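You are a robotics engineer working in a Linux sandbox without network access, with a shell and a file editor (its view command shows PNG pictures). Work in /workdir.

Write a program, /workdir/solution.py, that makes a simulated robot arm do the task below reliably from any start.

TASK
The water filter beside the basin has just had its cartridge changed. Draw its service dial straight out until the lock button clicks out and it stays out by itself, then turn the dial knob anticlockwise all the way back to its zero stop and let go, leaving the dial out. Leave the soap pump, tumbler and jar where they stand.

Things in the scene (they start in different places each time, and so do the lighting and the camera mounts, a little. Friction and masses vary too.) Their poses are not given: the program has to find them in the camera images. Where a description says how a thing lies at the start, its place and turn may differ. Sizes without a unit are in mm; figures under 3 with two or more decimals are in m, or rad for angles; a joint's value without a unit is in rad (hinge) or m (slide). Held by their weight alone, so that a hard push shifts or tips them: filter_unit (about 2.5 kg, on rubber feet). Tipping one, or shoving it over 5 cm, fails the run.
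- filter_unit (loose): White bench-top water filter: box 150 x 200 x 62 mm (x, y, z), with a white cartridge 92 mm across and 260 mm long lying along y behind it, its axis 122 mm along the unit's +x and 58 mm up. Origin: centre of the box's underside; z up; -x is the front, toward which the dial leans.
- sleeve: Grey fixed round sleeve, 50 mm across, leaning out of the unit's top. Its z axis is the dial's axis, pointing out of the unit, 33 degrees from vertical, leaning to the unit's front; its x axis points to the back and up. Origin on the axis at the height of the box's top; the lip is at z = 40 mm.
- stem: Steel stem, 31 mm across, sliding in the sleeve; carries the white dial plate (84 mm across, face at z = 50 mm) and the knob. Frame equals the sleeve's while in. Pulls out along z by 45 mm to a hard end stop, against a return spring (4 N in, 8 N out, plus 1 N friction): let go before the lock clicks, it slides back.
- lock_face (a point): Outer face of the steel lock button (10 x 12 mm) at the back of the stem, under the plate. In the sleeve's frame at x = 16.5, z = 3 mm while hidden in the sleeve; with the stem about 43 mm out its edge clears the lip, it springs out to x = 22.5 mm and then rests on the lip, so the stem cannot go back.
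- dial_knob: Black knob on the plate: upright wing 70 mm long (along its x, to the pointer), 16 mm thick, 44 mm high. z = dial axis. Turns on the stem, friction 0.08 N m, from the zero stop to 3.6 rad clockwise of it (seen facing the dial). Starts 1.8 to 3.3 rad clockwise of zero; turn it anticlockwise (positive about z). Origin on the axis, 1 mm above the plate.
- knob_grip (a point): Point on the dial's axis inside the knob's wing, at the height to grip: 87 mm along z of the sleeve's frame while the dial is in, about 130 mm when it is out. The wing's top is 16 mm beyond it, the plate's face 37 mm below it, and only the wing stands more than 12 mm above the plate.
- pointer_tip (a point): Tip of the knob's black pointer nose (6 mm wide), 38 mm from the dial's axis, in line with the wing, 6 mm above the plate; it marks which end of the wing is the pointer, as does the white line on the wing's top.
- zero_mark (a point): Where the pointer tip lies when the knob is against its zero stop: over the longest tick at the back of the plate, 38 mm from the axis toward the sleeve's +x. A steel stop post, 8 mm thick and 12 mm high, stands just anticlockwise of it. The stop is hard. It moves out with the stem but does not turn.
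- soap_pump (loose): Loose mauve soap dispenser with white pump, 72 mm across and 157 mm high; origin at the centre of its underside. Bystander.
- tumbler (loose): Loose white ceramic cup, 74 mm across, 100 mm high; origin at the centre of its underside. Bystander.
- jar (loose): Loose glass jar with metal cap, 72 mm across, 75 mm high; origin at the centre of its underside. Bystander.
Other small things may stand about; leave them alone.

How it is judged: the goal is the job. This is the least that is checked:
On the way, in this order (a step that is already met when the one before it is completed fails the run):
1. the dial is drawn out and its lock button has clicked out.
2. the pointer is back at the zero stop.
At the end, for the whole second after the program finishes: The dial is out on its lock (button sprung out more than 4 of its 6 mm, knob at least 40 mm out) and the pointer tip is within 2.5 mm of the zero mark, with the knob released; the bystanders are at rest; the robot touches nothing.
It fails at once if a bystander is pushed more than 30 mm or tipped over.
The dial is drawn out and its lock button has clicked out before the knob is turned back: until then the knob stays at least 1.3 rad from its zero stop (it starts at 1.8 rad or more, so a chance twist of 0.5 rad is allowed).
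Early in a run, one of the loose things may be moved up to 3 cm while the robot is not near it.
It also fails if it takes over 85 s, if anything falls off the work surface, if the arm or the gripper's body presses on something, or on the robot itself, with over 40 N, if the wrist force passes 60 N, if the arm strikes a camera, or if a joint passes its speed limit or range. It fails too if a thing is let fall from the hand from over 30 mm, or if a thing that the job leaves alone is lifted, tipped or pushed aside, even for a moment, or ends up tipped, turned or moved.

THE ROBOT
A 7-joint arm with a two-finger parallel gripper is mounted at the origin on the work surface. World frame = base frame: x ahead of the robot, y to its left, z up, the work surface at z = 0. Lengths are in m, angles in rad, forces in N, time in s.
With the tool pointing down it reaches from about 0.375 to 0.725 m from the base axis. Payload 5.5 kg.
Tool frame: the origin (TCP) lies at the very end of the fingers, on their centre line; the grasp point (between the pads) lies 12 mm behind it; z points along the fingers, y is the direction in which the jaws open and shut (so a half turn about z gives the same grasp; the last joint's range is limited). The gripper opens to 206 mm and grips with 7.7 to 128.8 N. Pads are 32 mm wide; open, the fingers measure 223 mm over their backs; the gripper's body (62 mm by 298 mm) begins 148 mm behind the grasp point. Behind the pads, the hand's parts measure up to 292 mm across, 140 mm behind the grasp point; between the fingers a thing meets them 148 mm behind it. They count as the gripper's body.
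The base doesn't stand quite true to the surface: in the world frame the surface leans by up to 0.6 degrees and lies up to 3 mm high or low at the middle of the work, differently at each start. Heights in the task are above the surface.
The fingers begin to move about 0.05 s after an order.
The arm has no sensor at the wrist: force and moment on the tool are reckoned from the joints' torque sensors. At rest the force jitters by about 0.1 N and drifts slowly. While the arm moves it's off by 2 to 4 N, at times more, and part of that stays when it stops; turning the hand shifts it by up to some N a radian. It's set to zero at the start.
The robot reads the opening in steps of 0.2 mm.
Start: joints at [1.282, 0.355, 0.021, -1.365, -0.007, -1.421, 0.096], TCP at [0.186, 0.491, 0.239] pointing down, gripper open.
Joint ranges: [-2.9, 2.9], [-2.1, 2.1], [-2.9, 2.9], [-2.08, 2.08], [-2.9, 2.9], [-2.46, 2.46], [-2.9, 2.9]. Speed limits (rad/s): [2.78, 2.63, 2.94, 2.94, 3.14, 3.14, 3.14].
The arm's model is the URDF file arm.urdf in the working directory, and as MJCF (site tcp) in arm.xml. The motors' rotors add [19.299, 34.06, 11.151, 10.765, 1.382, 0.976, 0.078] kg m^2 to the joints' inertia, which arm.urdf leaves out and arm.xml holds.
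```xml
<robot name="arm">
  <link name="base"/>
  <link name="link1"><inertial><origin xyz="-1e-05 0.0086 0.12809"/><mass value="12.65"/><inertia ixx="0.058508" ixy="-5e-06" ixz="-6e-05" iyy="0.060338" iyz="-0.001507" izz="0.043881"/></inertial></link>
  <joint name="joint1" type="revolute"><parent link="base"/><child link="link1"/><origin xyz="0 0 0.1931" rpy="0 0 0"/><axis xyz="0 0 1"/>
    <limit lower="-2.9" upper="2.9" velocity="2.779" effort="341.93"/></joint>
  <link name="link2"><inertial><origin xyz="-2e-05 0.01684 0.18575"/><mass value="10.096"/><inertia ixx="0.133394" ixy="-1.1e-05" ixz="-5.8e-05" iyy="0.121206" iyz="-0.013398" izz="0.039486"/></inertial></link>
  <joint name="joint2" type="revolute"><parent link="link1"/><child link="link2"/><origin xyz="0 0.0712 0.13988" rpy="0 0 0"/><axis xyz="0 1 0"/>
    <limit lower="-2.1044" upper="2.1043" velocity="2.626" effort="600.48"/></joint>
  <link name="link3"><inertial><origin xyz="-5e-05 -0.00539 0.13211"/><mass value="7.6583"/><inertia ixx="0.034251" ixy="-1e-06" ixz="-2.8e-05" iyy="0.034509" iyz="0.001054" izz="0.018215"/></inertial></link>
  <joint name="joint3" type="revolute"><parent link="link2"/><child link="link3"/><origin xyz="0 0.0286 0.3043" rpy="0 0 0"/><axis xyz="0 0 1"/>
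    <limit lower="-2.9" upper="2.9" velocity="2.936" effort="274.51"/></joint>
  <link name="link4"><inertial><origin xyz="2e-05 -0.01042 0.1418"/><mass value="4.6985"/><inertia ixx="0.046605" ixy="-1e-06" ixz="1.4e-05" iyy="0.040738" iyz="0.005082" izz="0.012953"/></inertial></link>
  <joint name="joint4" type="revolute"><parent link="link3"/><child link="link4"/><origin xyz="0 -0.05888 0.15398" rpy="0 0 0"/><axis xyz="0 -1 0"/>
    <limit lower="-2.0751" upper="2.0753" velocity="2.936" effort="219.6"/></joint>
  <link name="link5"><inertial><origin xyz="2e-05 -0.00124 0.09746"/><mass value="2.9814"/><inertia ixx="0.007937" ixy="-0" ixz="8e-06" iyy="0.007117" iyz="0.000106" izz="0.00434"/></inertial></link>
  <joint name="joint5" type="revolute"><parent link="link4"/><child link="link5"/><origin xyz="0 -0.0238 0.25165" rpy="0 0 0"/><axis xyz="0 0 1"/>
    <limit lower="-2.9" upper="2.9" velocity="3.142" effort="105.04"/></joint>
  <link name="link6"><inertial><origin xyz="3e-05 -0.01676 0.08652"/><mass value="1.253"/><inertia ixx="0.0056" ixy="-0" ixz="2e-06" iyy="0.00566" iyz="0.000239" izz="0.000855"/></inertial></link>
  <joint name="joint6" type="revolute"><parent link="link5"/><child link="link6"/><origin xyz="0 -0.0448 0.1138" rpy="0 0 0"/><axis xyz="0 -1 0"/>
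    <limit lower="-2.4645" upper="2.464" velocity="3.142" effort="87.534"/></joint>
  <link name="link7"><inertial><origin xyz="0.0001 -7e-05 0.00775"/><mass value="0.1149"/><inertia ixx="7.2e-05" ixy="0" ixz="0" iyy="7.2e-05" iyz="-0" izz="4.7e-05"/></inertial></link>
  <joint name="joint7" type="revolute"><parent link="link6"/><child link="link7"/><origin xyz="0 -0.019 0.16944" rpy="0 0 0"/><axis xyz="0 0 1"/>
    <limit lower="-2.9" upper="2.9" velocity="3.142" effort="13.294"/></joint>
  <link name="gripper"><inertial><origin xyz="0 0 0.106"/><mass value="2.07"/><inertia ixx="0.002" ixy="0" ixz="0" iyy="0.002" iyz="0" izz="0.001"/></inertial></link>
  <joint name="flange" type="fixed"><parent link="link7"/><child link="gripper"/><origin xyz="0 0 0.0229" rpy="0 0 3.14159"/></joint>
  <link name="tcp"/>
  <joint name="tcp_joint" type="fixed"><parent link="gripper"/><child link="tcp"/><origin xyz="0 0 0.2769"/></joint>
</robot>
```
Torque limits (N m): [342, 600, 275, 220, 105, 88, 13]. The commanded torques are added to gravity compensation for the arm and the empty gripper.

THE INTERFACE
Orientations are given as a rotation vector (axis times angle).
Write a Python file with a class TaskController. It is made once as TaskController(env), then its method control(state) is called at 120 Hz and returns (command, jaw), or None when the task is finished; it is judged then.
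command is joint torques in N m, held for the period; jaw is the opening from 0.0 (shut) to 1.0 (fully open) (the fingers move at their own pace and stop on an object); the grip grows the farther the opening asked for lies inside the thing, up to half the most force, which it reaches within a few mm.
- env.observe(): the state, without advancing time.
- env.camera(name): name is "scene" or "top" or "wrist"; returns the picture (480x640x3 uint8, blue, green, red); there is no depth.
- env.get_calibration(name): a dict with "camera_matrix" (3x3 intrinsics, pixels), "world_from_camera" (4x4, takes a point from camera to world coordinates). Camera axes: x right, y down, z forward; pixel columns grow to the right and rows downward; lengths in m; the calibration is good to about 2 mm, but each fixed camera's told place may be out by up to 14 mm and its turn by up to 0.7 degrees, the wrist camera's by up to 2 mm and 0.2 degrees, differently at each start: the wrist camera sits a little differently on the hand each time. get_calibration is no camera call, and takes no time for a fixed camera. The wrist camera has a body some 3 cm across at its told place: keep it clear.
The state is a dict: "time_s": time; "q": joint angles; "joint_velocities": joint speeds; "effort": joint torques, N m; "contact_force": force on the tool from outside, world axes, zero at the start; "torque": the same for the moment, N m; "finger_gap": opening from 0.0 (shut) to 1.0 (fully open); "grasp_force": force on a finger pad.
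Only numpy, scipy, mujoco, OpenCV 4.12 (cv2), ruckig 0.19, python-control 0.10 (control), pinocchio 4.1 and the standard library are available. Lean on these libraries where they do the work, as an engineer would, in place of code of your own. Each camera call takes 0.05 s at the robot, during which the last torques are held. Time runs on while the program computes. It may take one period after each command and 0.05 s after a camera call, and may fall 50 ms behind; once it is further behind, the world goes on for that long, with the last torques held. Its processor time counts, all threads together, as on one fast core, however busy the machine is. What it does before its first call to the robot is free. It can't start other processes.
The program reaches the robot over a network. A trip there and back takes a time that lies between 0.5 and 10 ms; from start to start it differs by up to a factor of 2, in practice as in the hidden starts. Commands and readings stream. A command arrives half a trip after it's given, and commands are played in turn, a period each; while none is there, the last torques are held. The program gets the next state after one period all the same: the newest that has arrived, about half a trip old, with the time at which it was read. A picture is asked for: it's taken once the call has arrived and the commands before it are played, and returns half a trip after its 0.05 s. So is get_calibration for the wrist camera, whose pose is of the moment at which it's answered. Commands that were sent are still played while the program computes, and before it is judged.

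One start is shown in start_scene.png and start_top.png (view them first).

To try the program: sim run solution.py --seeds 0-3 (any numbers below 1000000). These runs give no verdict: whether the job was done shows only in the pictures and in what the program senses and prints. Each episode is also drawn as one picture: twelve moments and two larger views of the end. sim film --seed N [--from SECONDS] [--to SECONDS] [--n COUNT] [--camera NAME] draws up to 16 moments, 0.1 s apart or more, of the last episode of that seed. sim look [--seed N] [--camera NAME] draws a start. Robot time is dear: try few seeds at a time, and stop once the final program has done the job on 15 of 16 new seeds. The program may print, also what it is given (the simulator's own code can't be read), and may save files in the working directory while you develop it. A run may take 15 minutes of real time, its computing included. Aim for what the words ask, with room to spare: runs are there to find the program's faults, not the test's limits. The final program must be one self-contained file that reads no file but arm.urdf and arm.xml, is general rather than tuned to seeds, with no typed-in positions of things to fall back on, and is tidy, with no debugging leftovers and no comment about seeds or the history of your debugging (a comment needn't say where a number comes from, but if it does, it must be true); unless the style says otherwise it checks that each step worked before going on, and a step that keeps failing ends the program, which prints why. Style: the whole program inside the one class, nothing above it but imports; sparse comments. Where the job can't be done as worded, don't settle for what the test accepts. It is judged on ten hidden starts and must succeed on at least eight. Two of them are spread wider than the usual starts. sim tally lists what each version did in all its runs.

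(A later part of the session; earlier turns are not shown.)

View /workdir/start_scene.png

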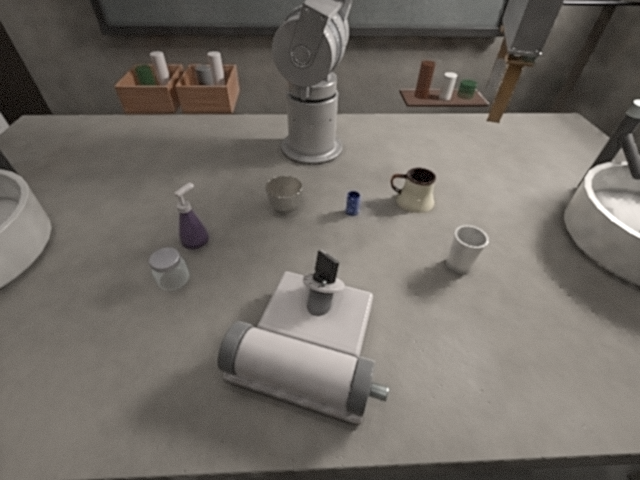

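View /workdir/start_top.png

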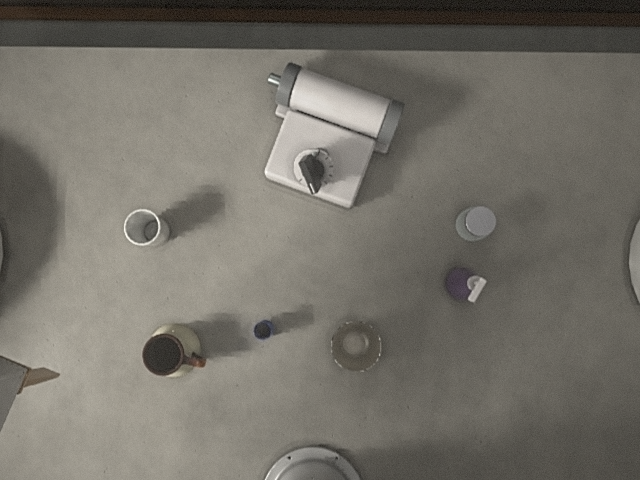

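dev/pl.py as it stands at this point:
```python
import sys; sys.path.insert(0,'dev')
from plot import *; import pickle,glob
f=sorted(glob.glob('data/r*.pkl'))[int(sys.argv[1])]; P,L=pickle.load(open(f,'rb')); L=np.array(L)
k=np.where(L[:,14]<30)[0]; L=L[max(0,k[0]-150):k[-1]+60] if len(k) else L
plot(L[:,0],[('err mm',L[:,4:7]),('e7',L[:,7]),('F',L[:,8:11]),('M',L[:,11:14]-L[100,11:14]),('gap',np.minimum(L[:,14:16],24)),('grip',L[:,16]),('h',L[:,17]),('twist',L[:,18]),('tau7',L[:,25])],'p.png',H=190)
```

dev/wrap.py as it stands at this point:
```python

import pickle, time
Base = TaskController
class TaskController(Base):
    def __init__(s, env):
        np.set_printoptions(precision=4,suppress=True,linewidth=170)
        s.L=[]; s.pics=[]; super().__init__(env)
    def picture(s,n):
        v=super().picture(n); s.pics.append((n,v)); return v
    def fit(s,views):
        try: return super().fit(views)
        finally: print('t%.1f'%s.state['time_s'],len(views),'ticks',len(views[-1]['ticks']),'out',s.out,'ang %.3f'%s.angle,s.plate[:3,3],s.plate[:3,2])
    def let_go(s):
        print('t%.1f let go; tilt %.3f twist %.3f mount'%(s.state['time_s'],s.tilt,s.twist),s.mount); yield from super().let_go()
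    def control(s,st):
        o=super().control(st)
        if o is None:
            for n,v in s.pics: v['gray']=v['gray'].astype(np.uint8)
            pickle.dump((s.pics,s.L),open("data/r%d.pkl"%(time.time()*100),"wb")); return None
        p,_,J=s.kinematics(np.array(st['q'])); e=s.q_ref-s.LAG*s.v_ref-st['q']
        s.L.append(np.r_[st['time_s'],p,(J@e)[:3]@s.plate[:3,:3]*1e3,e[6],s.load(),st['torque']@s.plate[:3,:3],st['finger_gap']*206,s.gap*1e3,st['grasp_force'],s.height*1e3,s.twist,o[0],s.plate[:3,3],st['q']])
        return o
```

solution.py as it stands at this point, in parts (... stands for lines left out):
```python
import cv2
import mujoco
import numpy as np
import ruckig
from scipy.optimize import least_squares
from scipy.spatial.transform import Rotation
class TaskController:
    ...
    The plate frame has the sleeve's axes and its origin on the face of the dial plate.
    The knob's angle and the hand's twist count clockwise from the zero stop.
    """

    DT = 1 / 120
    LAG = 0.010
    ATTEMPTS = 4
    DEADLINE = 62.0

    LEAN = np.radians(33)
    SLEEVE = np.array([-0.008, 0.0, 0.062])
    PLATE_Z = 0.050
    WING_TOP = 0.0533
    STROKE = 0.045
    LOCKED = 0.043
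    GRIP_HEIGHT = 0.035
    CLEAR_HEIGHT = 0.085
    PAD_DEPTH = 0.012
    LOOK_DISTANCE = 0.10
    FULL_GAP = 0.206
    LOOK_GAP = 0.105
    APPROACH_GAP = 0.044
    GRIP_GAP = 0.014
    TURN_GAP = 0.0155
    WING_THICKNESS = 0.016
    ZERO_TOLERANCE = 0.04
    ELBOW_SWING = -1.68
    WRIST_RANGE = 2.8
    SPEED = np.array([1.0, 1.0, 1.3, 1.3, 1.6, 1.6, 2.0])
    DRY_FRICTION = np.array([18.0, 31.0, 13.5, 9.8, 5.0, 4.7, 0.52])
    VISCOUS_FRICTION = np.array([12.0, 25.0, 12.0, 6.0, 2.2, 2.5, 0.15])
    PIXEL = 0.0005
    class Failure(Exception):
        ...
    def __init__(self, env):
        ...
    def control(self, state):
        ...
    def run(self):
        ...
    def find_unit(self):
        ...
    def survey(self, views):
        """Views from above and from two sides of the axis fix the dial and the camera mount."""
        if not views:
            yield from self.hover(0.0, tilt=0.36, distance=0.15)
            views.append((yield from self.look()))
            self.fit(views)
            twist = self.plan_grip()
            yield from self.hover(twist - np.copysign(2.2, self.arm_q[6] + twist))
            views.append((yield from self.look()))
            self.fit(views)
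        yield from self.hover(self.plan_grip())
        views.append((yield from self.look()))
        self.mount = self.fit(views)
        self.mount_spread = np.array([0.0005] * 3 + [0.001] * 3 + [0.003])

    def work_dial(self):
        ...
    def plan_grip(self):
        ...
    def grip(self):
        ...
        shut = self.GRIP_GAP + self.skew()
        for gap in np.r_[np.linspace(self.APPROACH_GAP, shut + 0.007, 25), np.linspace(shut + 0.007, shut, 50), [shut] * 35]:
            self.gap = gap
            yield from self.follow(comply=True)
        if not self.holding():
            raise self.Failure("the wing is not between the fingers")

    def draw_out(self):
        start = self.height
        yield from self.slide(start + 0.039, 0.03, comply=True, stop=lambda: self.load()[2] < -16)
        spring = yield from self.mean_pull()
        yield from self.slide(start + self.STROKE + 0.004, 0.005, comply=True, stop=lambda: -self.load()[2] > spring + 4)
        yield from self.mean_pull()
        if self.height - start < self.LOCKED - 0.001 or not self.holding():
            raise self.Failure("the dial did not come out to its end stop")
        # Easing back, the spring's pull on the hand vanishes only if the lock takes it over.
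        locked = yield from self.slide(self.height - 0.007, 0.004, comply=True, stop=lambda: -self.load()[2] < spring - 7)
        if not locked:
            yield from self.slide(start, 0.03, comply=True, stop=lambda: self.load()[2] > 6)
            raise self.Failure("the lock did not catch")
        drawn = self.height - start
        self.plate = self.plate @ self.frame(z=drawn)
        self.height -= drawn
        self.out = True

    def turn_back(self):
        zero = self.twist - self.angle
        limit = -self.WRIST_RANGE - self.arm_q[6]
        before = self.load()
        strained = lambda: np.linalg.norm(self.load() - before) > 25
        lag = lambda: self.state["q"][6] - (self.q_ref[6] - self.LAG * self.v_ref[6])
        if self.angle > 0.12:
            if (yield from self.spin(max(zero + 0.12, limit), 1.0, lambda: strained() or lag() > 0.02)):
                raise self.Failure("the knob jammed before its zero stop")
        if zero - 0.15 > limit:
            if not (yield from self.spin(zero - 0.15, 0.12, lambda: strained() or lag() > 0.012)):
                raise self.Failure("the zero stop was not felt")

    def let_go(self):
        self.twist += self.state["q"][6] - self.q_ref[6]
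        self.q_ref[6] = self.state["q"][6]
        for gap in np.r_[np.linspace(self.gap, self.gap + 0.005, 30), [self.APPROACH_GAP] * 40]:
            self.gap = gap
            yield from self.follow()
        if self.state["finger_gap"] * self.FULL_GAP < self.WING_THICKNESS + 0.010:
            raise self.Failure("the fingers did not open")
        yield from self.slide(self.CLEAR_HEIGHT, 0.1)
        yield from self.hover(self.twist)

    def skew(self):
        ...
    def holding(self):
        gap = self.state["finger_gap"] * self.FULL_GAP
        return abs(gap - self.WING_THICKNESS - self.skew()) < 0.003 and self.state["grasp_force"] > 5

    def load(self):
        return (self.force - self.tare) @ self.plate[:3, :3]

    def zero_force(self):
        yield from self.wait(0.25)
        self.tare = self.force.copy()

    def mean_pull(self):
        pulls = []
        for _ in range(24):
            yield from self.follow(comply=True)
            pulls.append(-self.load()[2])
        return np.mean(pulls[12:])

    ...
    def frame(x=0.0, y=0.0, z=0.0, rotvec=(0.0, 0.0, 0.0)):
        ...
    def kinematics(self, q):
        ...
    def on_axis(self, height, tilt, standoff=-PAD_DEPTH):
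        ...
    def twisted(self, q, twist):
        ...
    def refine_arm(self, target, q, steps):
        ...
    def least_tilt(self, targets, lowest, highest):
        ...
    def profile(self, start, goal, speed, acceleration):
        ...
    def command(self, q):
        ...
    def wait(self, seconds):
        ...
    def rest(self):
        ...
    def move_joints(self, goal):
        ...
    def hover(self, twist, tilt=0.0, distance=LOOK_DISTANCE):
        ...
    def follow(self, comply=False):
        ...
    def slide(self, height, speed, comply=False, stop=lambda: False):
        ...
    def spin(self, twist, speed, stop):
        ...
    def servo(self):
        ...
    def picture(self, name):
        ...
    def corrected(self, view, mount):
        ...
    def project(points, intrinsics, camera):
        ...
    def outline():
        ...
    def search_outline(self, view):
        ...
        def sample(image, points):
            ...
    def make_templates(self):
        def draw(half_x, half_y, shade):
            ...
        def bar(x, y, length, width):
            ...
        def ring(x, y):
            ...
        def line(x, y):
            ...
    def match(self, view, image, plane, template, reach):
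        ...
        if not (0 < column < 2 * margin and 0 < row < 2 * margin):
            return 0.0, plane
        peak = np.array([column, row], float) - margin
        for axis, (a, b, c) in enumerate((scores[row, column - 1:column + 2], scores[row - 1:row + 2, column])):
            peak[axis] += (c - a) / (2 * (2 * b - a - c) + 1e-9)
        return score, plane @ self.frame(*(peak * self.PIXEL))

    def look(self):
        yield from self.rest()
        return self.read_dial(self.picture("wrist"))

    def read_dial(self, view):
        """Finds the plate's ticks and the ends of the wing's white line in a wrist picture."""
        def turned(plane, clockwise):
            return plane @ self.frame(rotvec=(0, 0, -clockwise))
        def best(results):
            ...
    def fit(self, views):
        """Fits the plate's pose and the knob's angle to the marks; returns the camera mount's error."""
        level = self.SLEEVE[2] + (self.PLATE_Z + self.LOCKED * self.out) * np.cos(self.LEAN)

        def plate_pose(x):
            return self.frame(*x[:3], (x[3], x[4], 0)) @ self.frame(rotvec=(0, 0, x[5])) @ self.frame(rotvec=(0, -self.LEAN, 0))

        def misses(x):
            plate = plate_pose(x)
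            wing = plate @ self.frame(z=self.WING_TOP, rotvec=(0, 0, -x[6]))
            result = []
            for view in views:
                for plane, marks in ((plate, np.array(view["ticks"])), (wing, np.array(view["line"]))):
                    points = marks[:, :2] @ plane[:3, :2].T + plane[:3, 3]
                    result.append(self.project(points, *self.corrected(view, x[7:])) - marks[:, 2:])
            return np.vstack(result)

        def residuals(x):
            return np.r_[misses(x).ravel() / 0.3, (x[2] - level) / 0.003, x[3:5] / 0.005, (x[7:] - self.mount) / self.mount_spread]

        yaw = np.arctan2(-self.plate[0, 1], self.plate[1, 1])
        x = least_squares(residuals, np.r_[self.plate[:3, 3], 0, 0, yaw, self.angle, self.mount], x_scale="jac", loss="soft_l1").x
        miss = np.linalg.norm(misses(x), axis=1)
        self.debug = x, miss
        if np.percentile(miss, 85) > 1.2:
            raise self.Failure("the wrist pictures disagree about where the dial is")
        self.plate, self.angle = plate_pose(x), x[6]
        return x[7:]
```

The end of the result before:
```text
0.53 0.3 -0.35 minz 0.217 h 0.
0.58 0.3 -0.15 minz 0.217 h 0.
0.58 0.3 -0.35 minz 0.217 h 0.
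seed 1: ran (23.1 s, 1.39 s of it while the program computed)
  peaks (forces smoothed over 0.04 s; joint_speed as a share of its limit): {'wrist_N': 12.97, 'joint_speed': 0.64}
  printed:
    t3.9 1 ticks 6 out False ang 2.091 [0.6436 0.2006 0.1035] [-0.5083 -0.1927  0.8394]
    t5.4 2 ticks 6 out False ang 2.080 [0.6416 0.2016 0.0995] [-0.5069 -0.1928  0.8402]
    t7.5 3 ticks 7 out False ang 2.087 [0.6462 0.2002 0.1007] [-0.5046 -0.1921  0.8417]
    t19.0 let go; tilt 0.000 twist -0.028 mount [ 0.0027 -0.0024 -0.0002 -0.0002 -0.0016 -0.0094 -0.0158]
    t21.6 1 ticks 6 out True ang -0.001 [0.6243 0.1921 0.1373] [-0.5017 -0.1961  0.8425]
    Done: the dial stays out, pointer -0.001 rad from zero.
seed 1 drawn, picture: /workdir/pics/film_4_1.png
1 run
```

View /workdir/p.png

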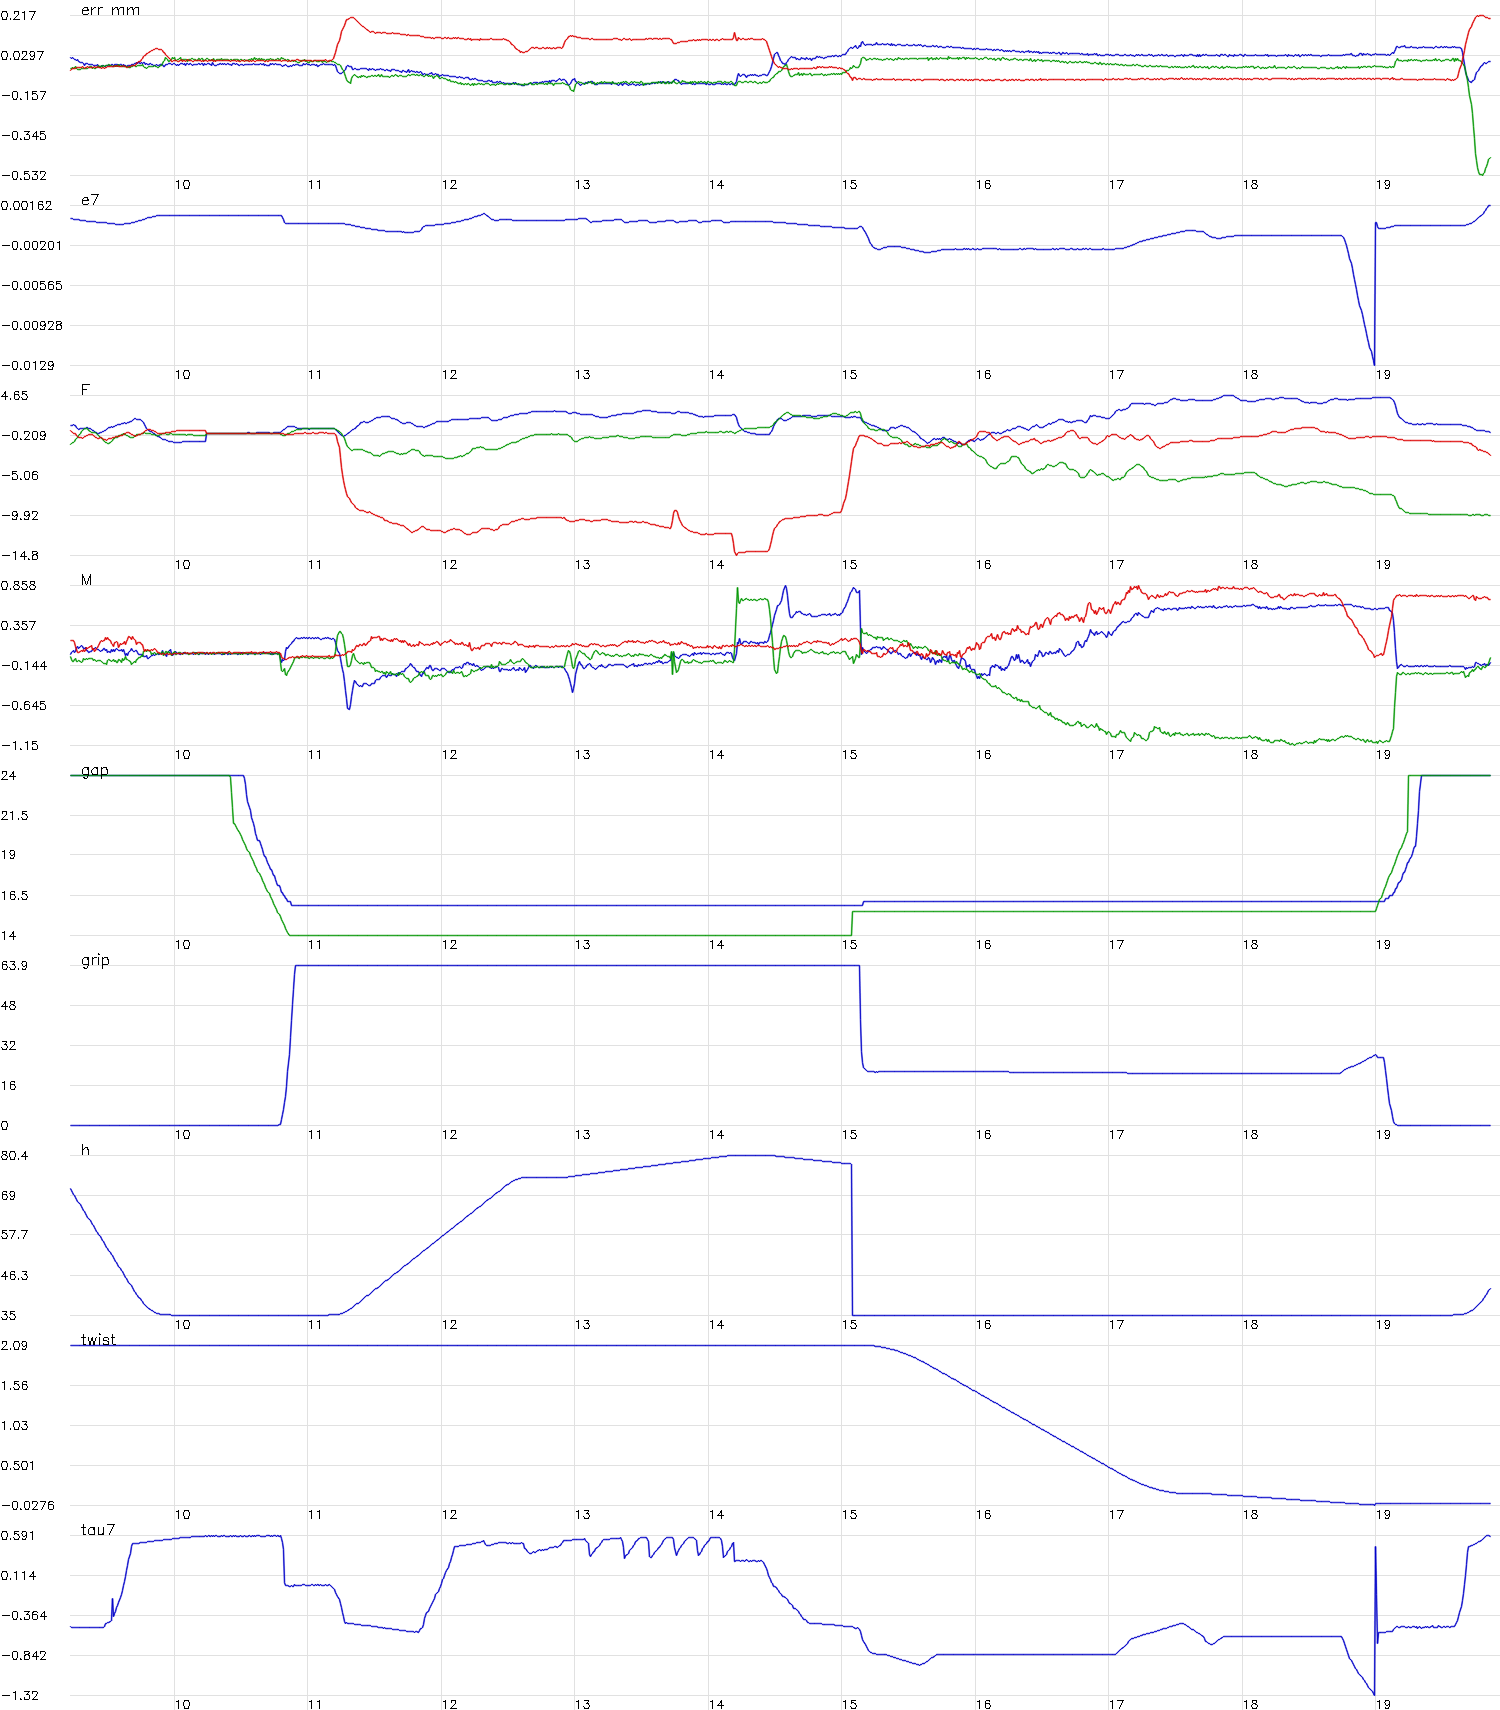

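```bash
cd /workdir; cat > dev/rv.py <<'E'
exec(open('dev/tv.py').read().split("O=[]")[0])
O=[]
for i in sys.argv[1:]:
    f=sorted(glob.glob('data/r*.pkl'))[int(i)]; P,L=pickle.load(open(f,'rb')); c=TaskController(Env()); vs=[]; row=[]
    for n,v in P:
        v={'gray':v['gray'].astype(np.float32),'K':v['K'],'camera':v['camera']}
        if n=='top': c.search_outline(v); continue
        o=c.out; c.read_dial(v)
        if c.out!=o: vs=[]; c.mount=m
        vs.append(v); m=c.fit(vs); print(np.round(v['scores'][:2],2),c.debug[0]); print('   ',c.debug[1].round(2))
        im=cv2.cvtColor(v['gray'].astype(np.uint8),8)
        for t in v['ticks']+v['line']: cv2.circle(im,(round(t[2]),round(t[3])),1,(0,0,255),-1)
        row.append(im)
    O+= [np.hstack(row[:2]),np.hstack(row[2:4])]
cv2.imwrite('m.png',np.vstack(O))
E
python dev/rv.py -1
```

View /workdir/m.png

View /workdir/pics/film_4_1.png

```text
[0.49 0.94] [ 0.6436  0.2006  0.1035  0.0003  0.0015  0.3612  2.0907  0.     -0.     -0.0001  0.0002  0.0001 -0.     -0.0248]
    [0.17 0.09 0.16 0.06 0.85 0.18 0.39 0.43]
[0.54 0.95] [ 0.6416  0.2016  0.0995 -0.0001  0.0029  0.362   2.0802 -0.      0.0012 -0.0002 -0.0006 -0.0029 -0.0026 -0.0151]
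    [0.27 0.16 0.2  0.16 0.79 0.26 0.68 0.23 0.09 0.23 0.28 0.21 0.15 0.05 0.32 0.54]
[0.52 0.94] [ 0.6462  0.2002  0.1007 -0.0044  0.0043  0.3678  2.0868  0.0027 -0.0024 -0.0002 -0.0002 -0.0016 -0.0094 -0.0158]
    [0.42 0.17 0.18 0.19 0.67 0.41 0.93 0.12 0.19 0.28 0.33 0.25 0.18 0.16 0.24 0.51 0.34 0.16 0.04 0.07 0.21 0.44 0.13 0.12 0.91]
[0.59 0.95] [ 0.6235  0.1918  0.1397 -0.0007  0.0061  0.3695  0.0009  0.0027 -0.0024 -0.0003  0.0005 -0.0015 -0.0094 -0.0234]
    [0.02 0.06 0.11 0.04 0.05 0.05 0.89 0.14]
```

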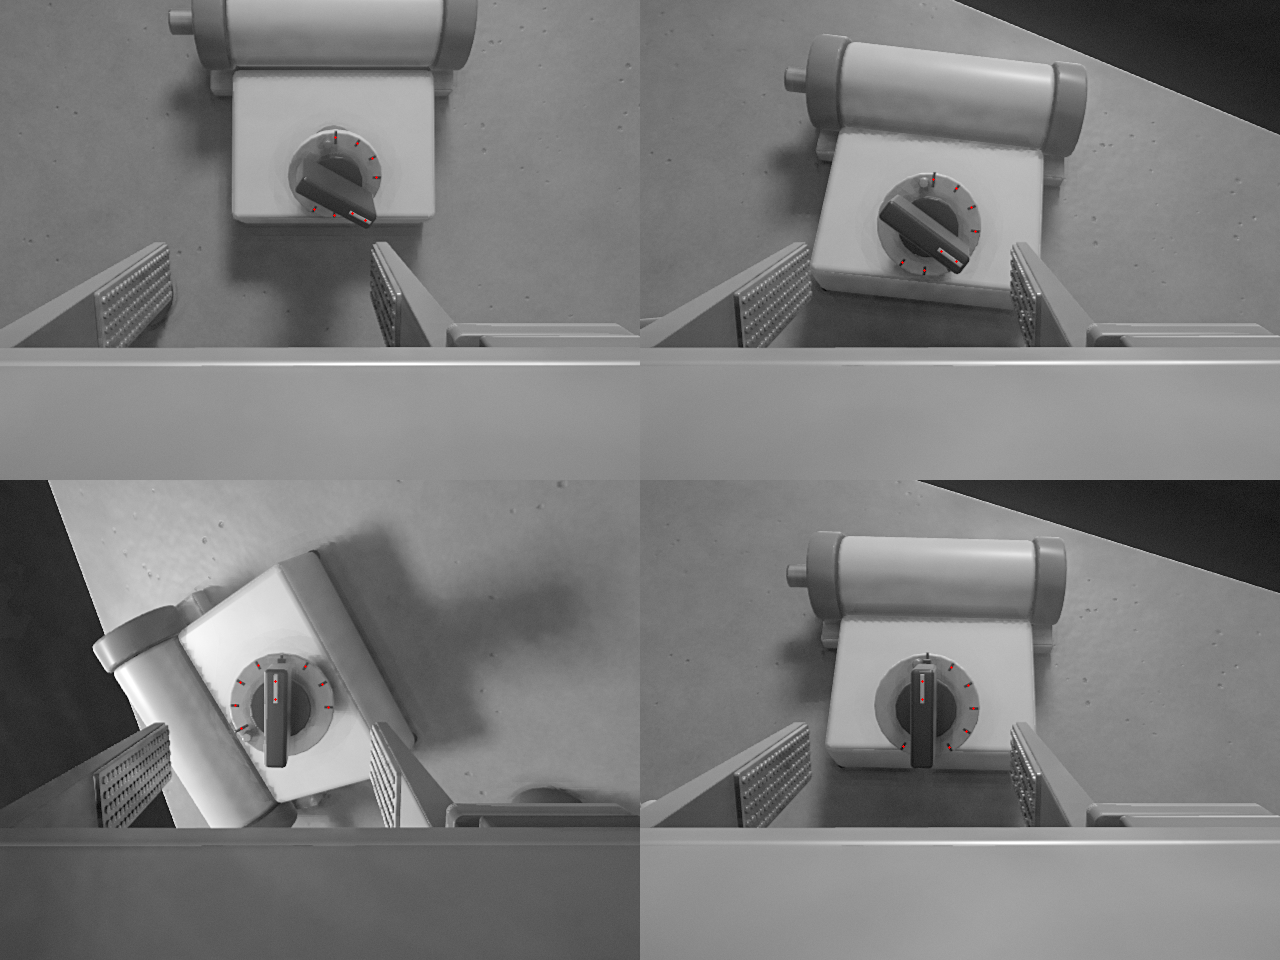

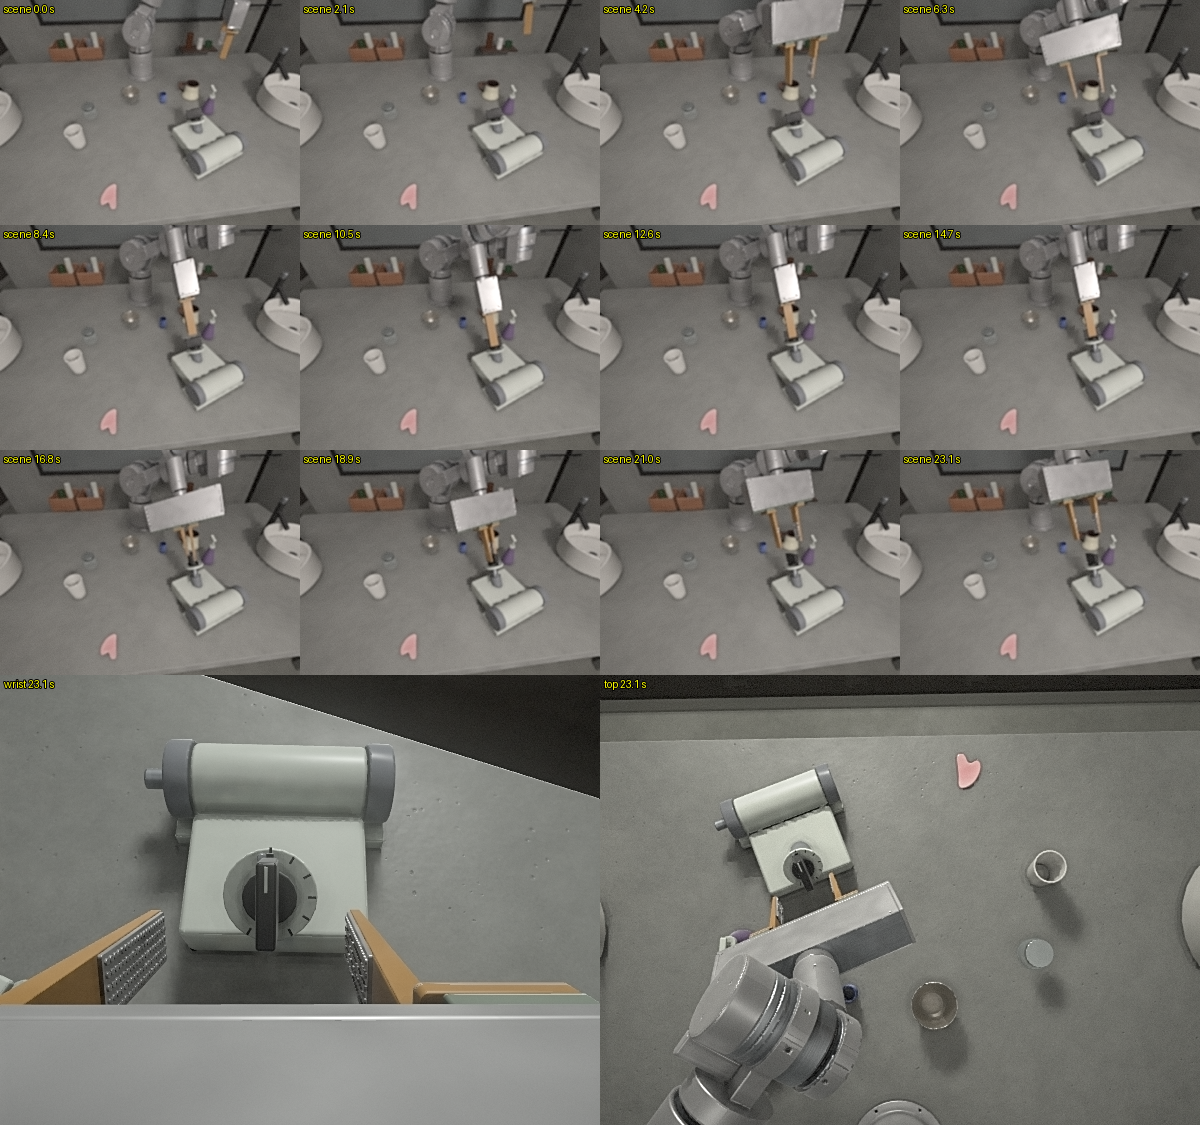

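```bash
cd /workdir; python - <<'E'
s=open('solution.py').read()
def R(a,b):
    global s
    assert a in s,a
    s=s.replace(a,b)
def B(a,b,new):
    global s
    i=s.index(a); j=s.index(b,i) if b else len(s); s=s[:i]+new+s[j:]
R("DEADLINE = 62.0","DEADLINE = 58.0")
R("""distance=0.15)
            views.append((yield from self.look()))""","""distance=0.15)
            views.append((yield from self.look(slack=1.5)))""")
R("""    def look(self):
        yield from self.rest()
        return self.read_dial(self.picture("wrist"))""","""    def look(self, slack=0.15):
        \"\"\"The slack is the shift in pixels that the fit may grant the picture as a whole.\"\"\"
        yield from self.rest()
        return self.read_dial(self.picture("wrist") | {"slack": slack})""")
B("        def misses(x):",None,'''        def misses(x):
            plate = plate_pose(x)
            wing = plate @ self.frame(z=self.WING_TOP, rotvec=(0, 0, -x[6]))
            result = []
            for view, shift in zip(views, x[14:].reshape(-1, 2)):
                camera = self.corrected(view, x[7:14])
                for plane, marks in ((plate, np.array(view["ticks"])), (wing, np.array(view["line"]))):
                    points = marks[:, :2] @ plane[:3, :2].T + plane[:3, 3]
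                    result.append(self.project(points, *camera) + shift * view["slack"] - marks[:, 2:])
            return np.vstack(result)

        def residuals(x):
            miss = misses(x).ravel() / 0.25
            return np.r_[miss / (1 + miss ** 2) ** 0.25, (x[2] - level) / 0.003, x[3:5] / 0.005,
                         (x[7:14] - self.mount) / self.mount_spread, x[14:]]

        yaw = np.arctan2(-self.plate[0, 1], self.plate[1, 1])
        guess = np.r_[self.plate[:3, 3], 0, 0, yaw, self.angle, self.mount, np.zeros(2 * len(views))]
        x = least_squares(residuals, guess, x_scale="jac", ftol=1e-5, max_nfev=30).x
        self.debug = x, np.linalg.norm(misses(x), axis=1)
        if np.percentile(np.linalg.norm(misses(x), axis=1), 80) > 1.0 or np.abs(x[14:]).max() > 4:
            raise self.Failure("the wrist pictures disagree about where the dial is")
        self.plate, self.angle = plate_pose(x), x[6]
        return x[7:14]
''')
B("    def draw_out","    def turn_back",'''    def draw_out(self):
        start = self.height
        yield from self.slide(start + self.LOCKED - 0.004, 0.03, comply=True, stop=lambda: self.pull() > 18)
        yield from self.hold(0.2)
        spring = self.pull()

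        def at_end_stop():
            return self.pull() > spring + (3.5 if self.height - start > self.STROKE - 0.0005 else 8)

        for overtravel in (0.001, 0.004):
            yield from self.slide(start + self.STROKE + overtravel, 0.005, comply=True, stop=at_end_stop)
            yield from self.hold(0.15)
            if self.height - start < self.LOCKED or not self.holding():
                break
            # On easing back, the spring's pull leaves the hand only if the lock takes it over.
            if (yield from self.slide(self.height - 0.007, 0.004, comply=True, stop=lambda: self.pull() < spring - 8)):
                self.plate = self.plate @ self.frame(z=self.height - start)
                self.height, self.out = start, True
                return
        yield from self.slide(start, 0.02, comply=True, stop=lambda: self.pull() < -5)
        raise self.Failure("the dial did not lock out")

''')
B("    def mean_pull","    # Motion",'''    def hold(self, seconds):
        for _ in range(round(seconds / self.DT)):
            yield from self.follow(comply=True)

''')
R("""    def zero_force""","""    def pull(self):
        return -self.load()[2]

    def zero_force""")
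R("self.slide(self.CLEAR_HEIGHT, 0.1)","self.slide(self.height + self.CLEAR_HEIGHT - self.GRIP_HEIGHT, 0.1)")
open('solution.py','w').write(s)
E
sed -i "s/'camera':v\['camera'\]}/'camera':v['camera'],'slack':.15 if vs or c.out else 1.5}/" dev/rv.py; python dev/rv.py -1
sed -i "s/s.plate\[:3,3\],s.plate\[:3,2\])/s.plate[:3,3],s.plate[:3,2],s.debug[0][14:].round(1))/" dev/wrap.py
cat solution.py dev/wrap.py > dev/dbg.py; sim run dev/dbg.py --seeds 36;  python dev/pl.py -1
```

View /workdir/p.png

```text
[0.49 0.94] [ 0.6437  0.2004  0.1033  0.0006  0.0005  0.3611  2.0898 -0.     -0.     -0.0001  0.0001  0.0001 -0.     -0.0248 -0.107   0.0475]
    [0.16 0.09 0.14 0.08 0.92 0.11 0.39 0.42]
[0.55 0.94] [ 0.6433  0.2012  0.1016 -0.0005  0.0025  0.3592  2.0856  0.0001 -0.0002 -0.0002  0.0006  0.     -0.     -0.0214  0.5647 -0.4328 -0.0656  0.0971]
    [0.13 0.15 0.21 0.1  0.91 0.08 0.59 0.26 0.05 0.08 0.1  0.14 0.05 0.04 0.41 0.37]
[0.52 0.93] [ 0.6445  0.1996  0.1033 -0.0013  0.0049  0.3592  2.085   0.0019 -0.0014 -0.0001  0.0001  0.0006 -0.0002 -0.0255  0.6845 -0.6705 -0.1209  0.1382 -0.0184 -0.0471]
    [0.11 0.17 0.24 0.14 0.86 0.12 0.59 0.31 0.09 0.05 0.07 0.11 0.06 0.02 0.35 0.4  0.34 0.19 0.03 0.09 0.21 0.37 0.07 0.37 0.88]
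[0.6  0.94] [ 0.6228  0.1913  0.1399  0.0004  0.0039  0.3601  0.0037  0.0019 -0.0014 -0.0002  0.0006  0.0009 -0.0003 -0.0251 -0.0213  0.0436]
    [0.02 0.05 0.1  0.05 0.04 0.03 1.16 0.08]
seed 36: ran (24.37 s, 1.33 s of it while the program computed)
  peaks (forces smoothed over 0.04 s; joint_speed as a share of its limit): {'wrist_N': 15.04, 'joint_speed': 0.64}
  printed:
    t3.6 1 ticks 6 out False ang 2.542 [ 0.483  -0.0514  0.1035] [-0.5436  0.0419  0.8383] [ 0.  -0.1]
    t5.4 2 ticks 6 out False ang 2.539 [ 0.4834 -0.0514  0.1044] [-0.542   0.0432  0.8392] [ 0.1  0.1  0.  -0. ]
    t7.6 3 ticks 7 out False ang 2.534 [ 0.4829 -0.0512  0.1045] [-0.5398  0.0436  0.8406] [ 0.2  0.1 -0.  -0.   0.  -0.1]
    t20.0 let go; tilt 0.075 twist -0.033 mount [ 0.0003 -0.0002 -0.0001 -0.0012 -0.0007 -0.     -0.0214]
    t22.8 1 ticks 6 out True ang -0.011 [ 0.4592 -0.0492  0.1403] [-0.5404  0.0427  0.8403] [0. 0.]
    Done: the dial stays out, pointer -0.011 rad from zero.
seed 36 drawn, picture: /workdir/pics/film_5_36.png
1 run
```

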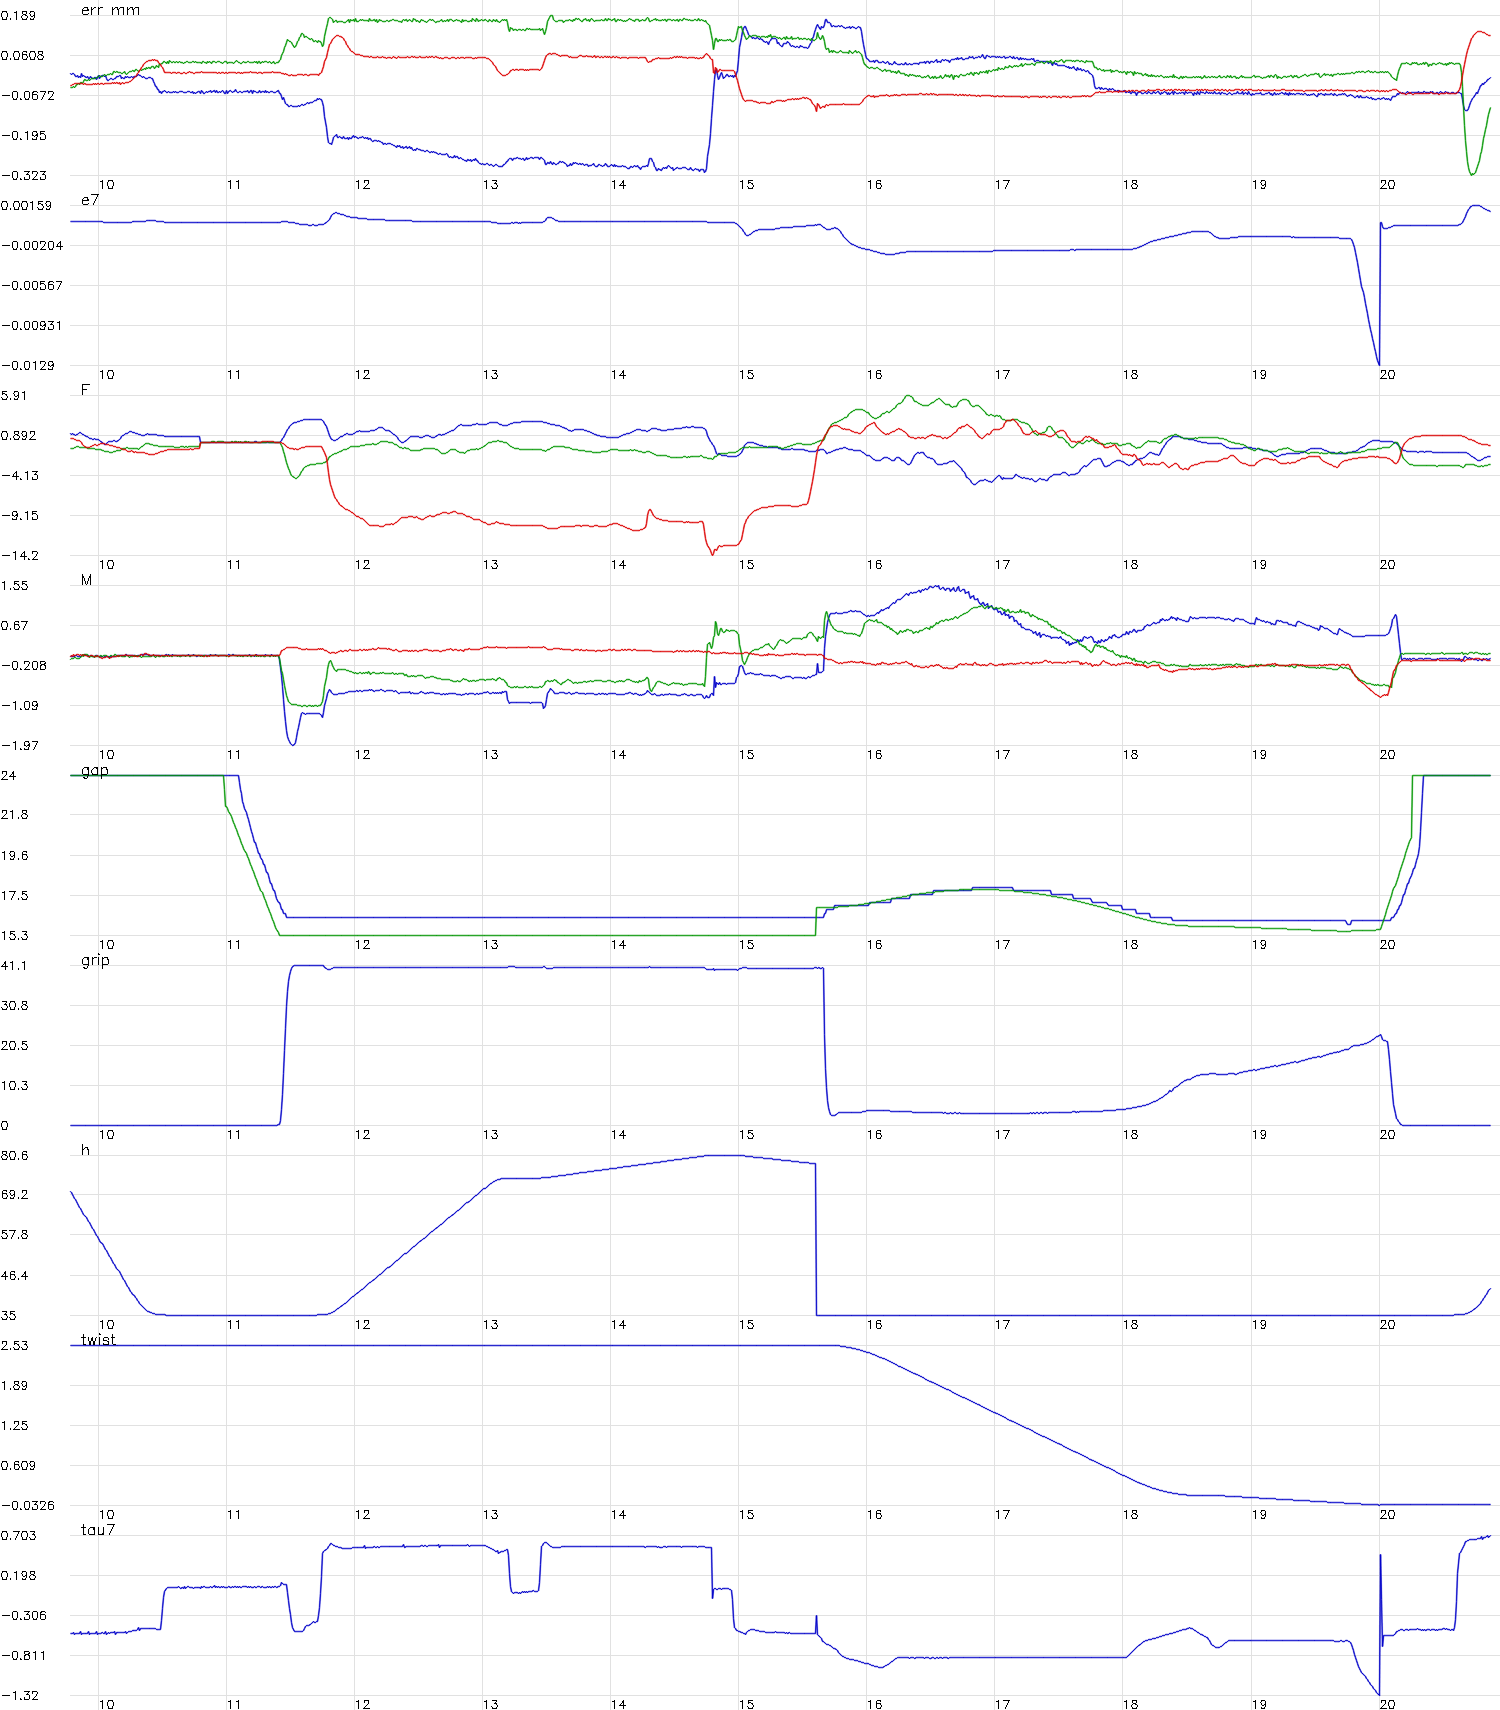

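```bash
cd /workdir; sim film --seed 36 --from 11.0 --to 16.5 --n 12 --camera scene; sim film --seed 36 --from 11.2 --to 11.75 --n 2 --camera wrist;  ls -t pics | head -3
```

```text
picture: /workdir/pics/part_0_36.png
picture: /workdir/pics/part_1_36.png
part_1_36.png
part_0_36.png
film_5_36.png
```

View /workdir/pics/part_0_36.png

View /workdir/pics/part_1_36.png

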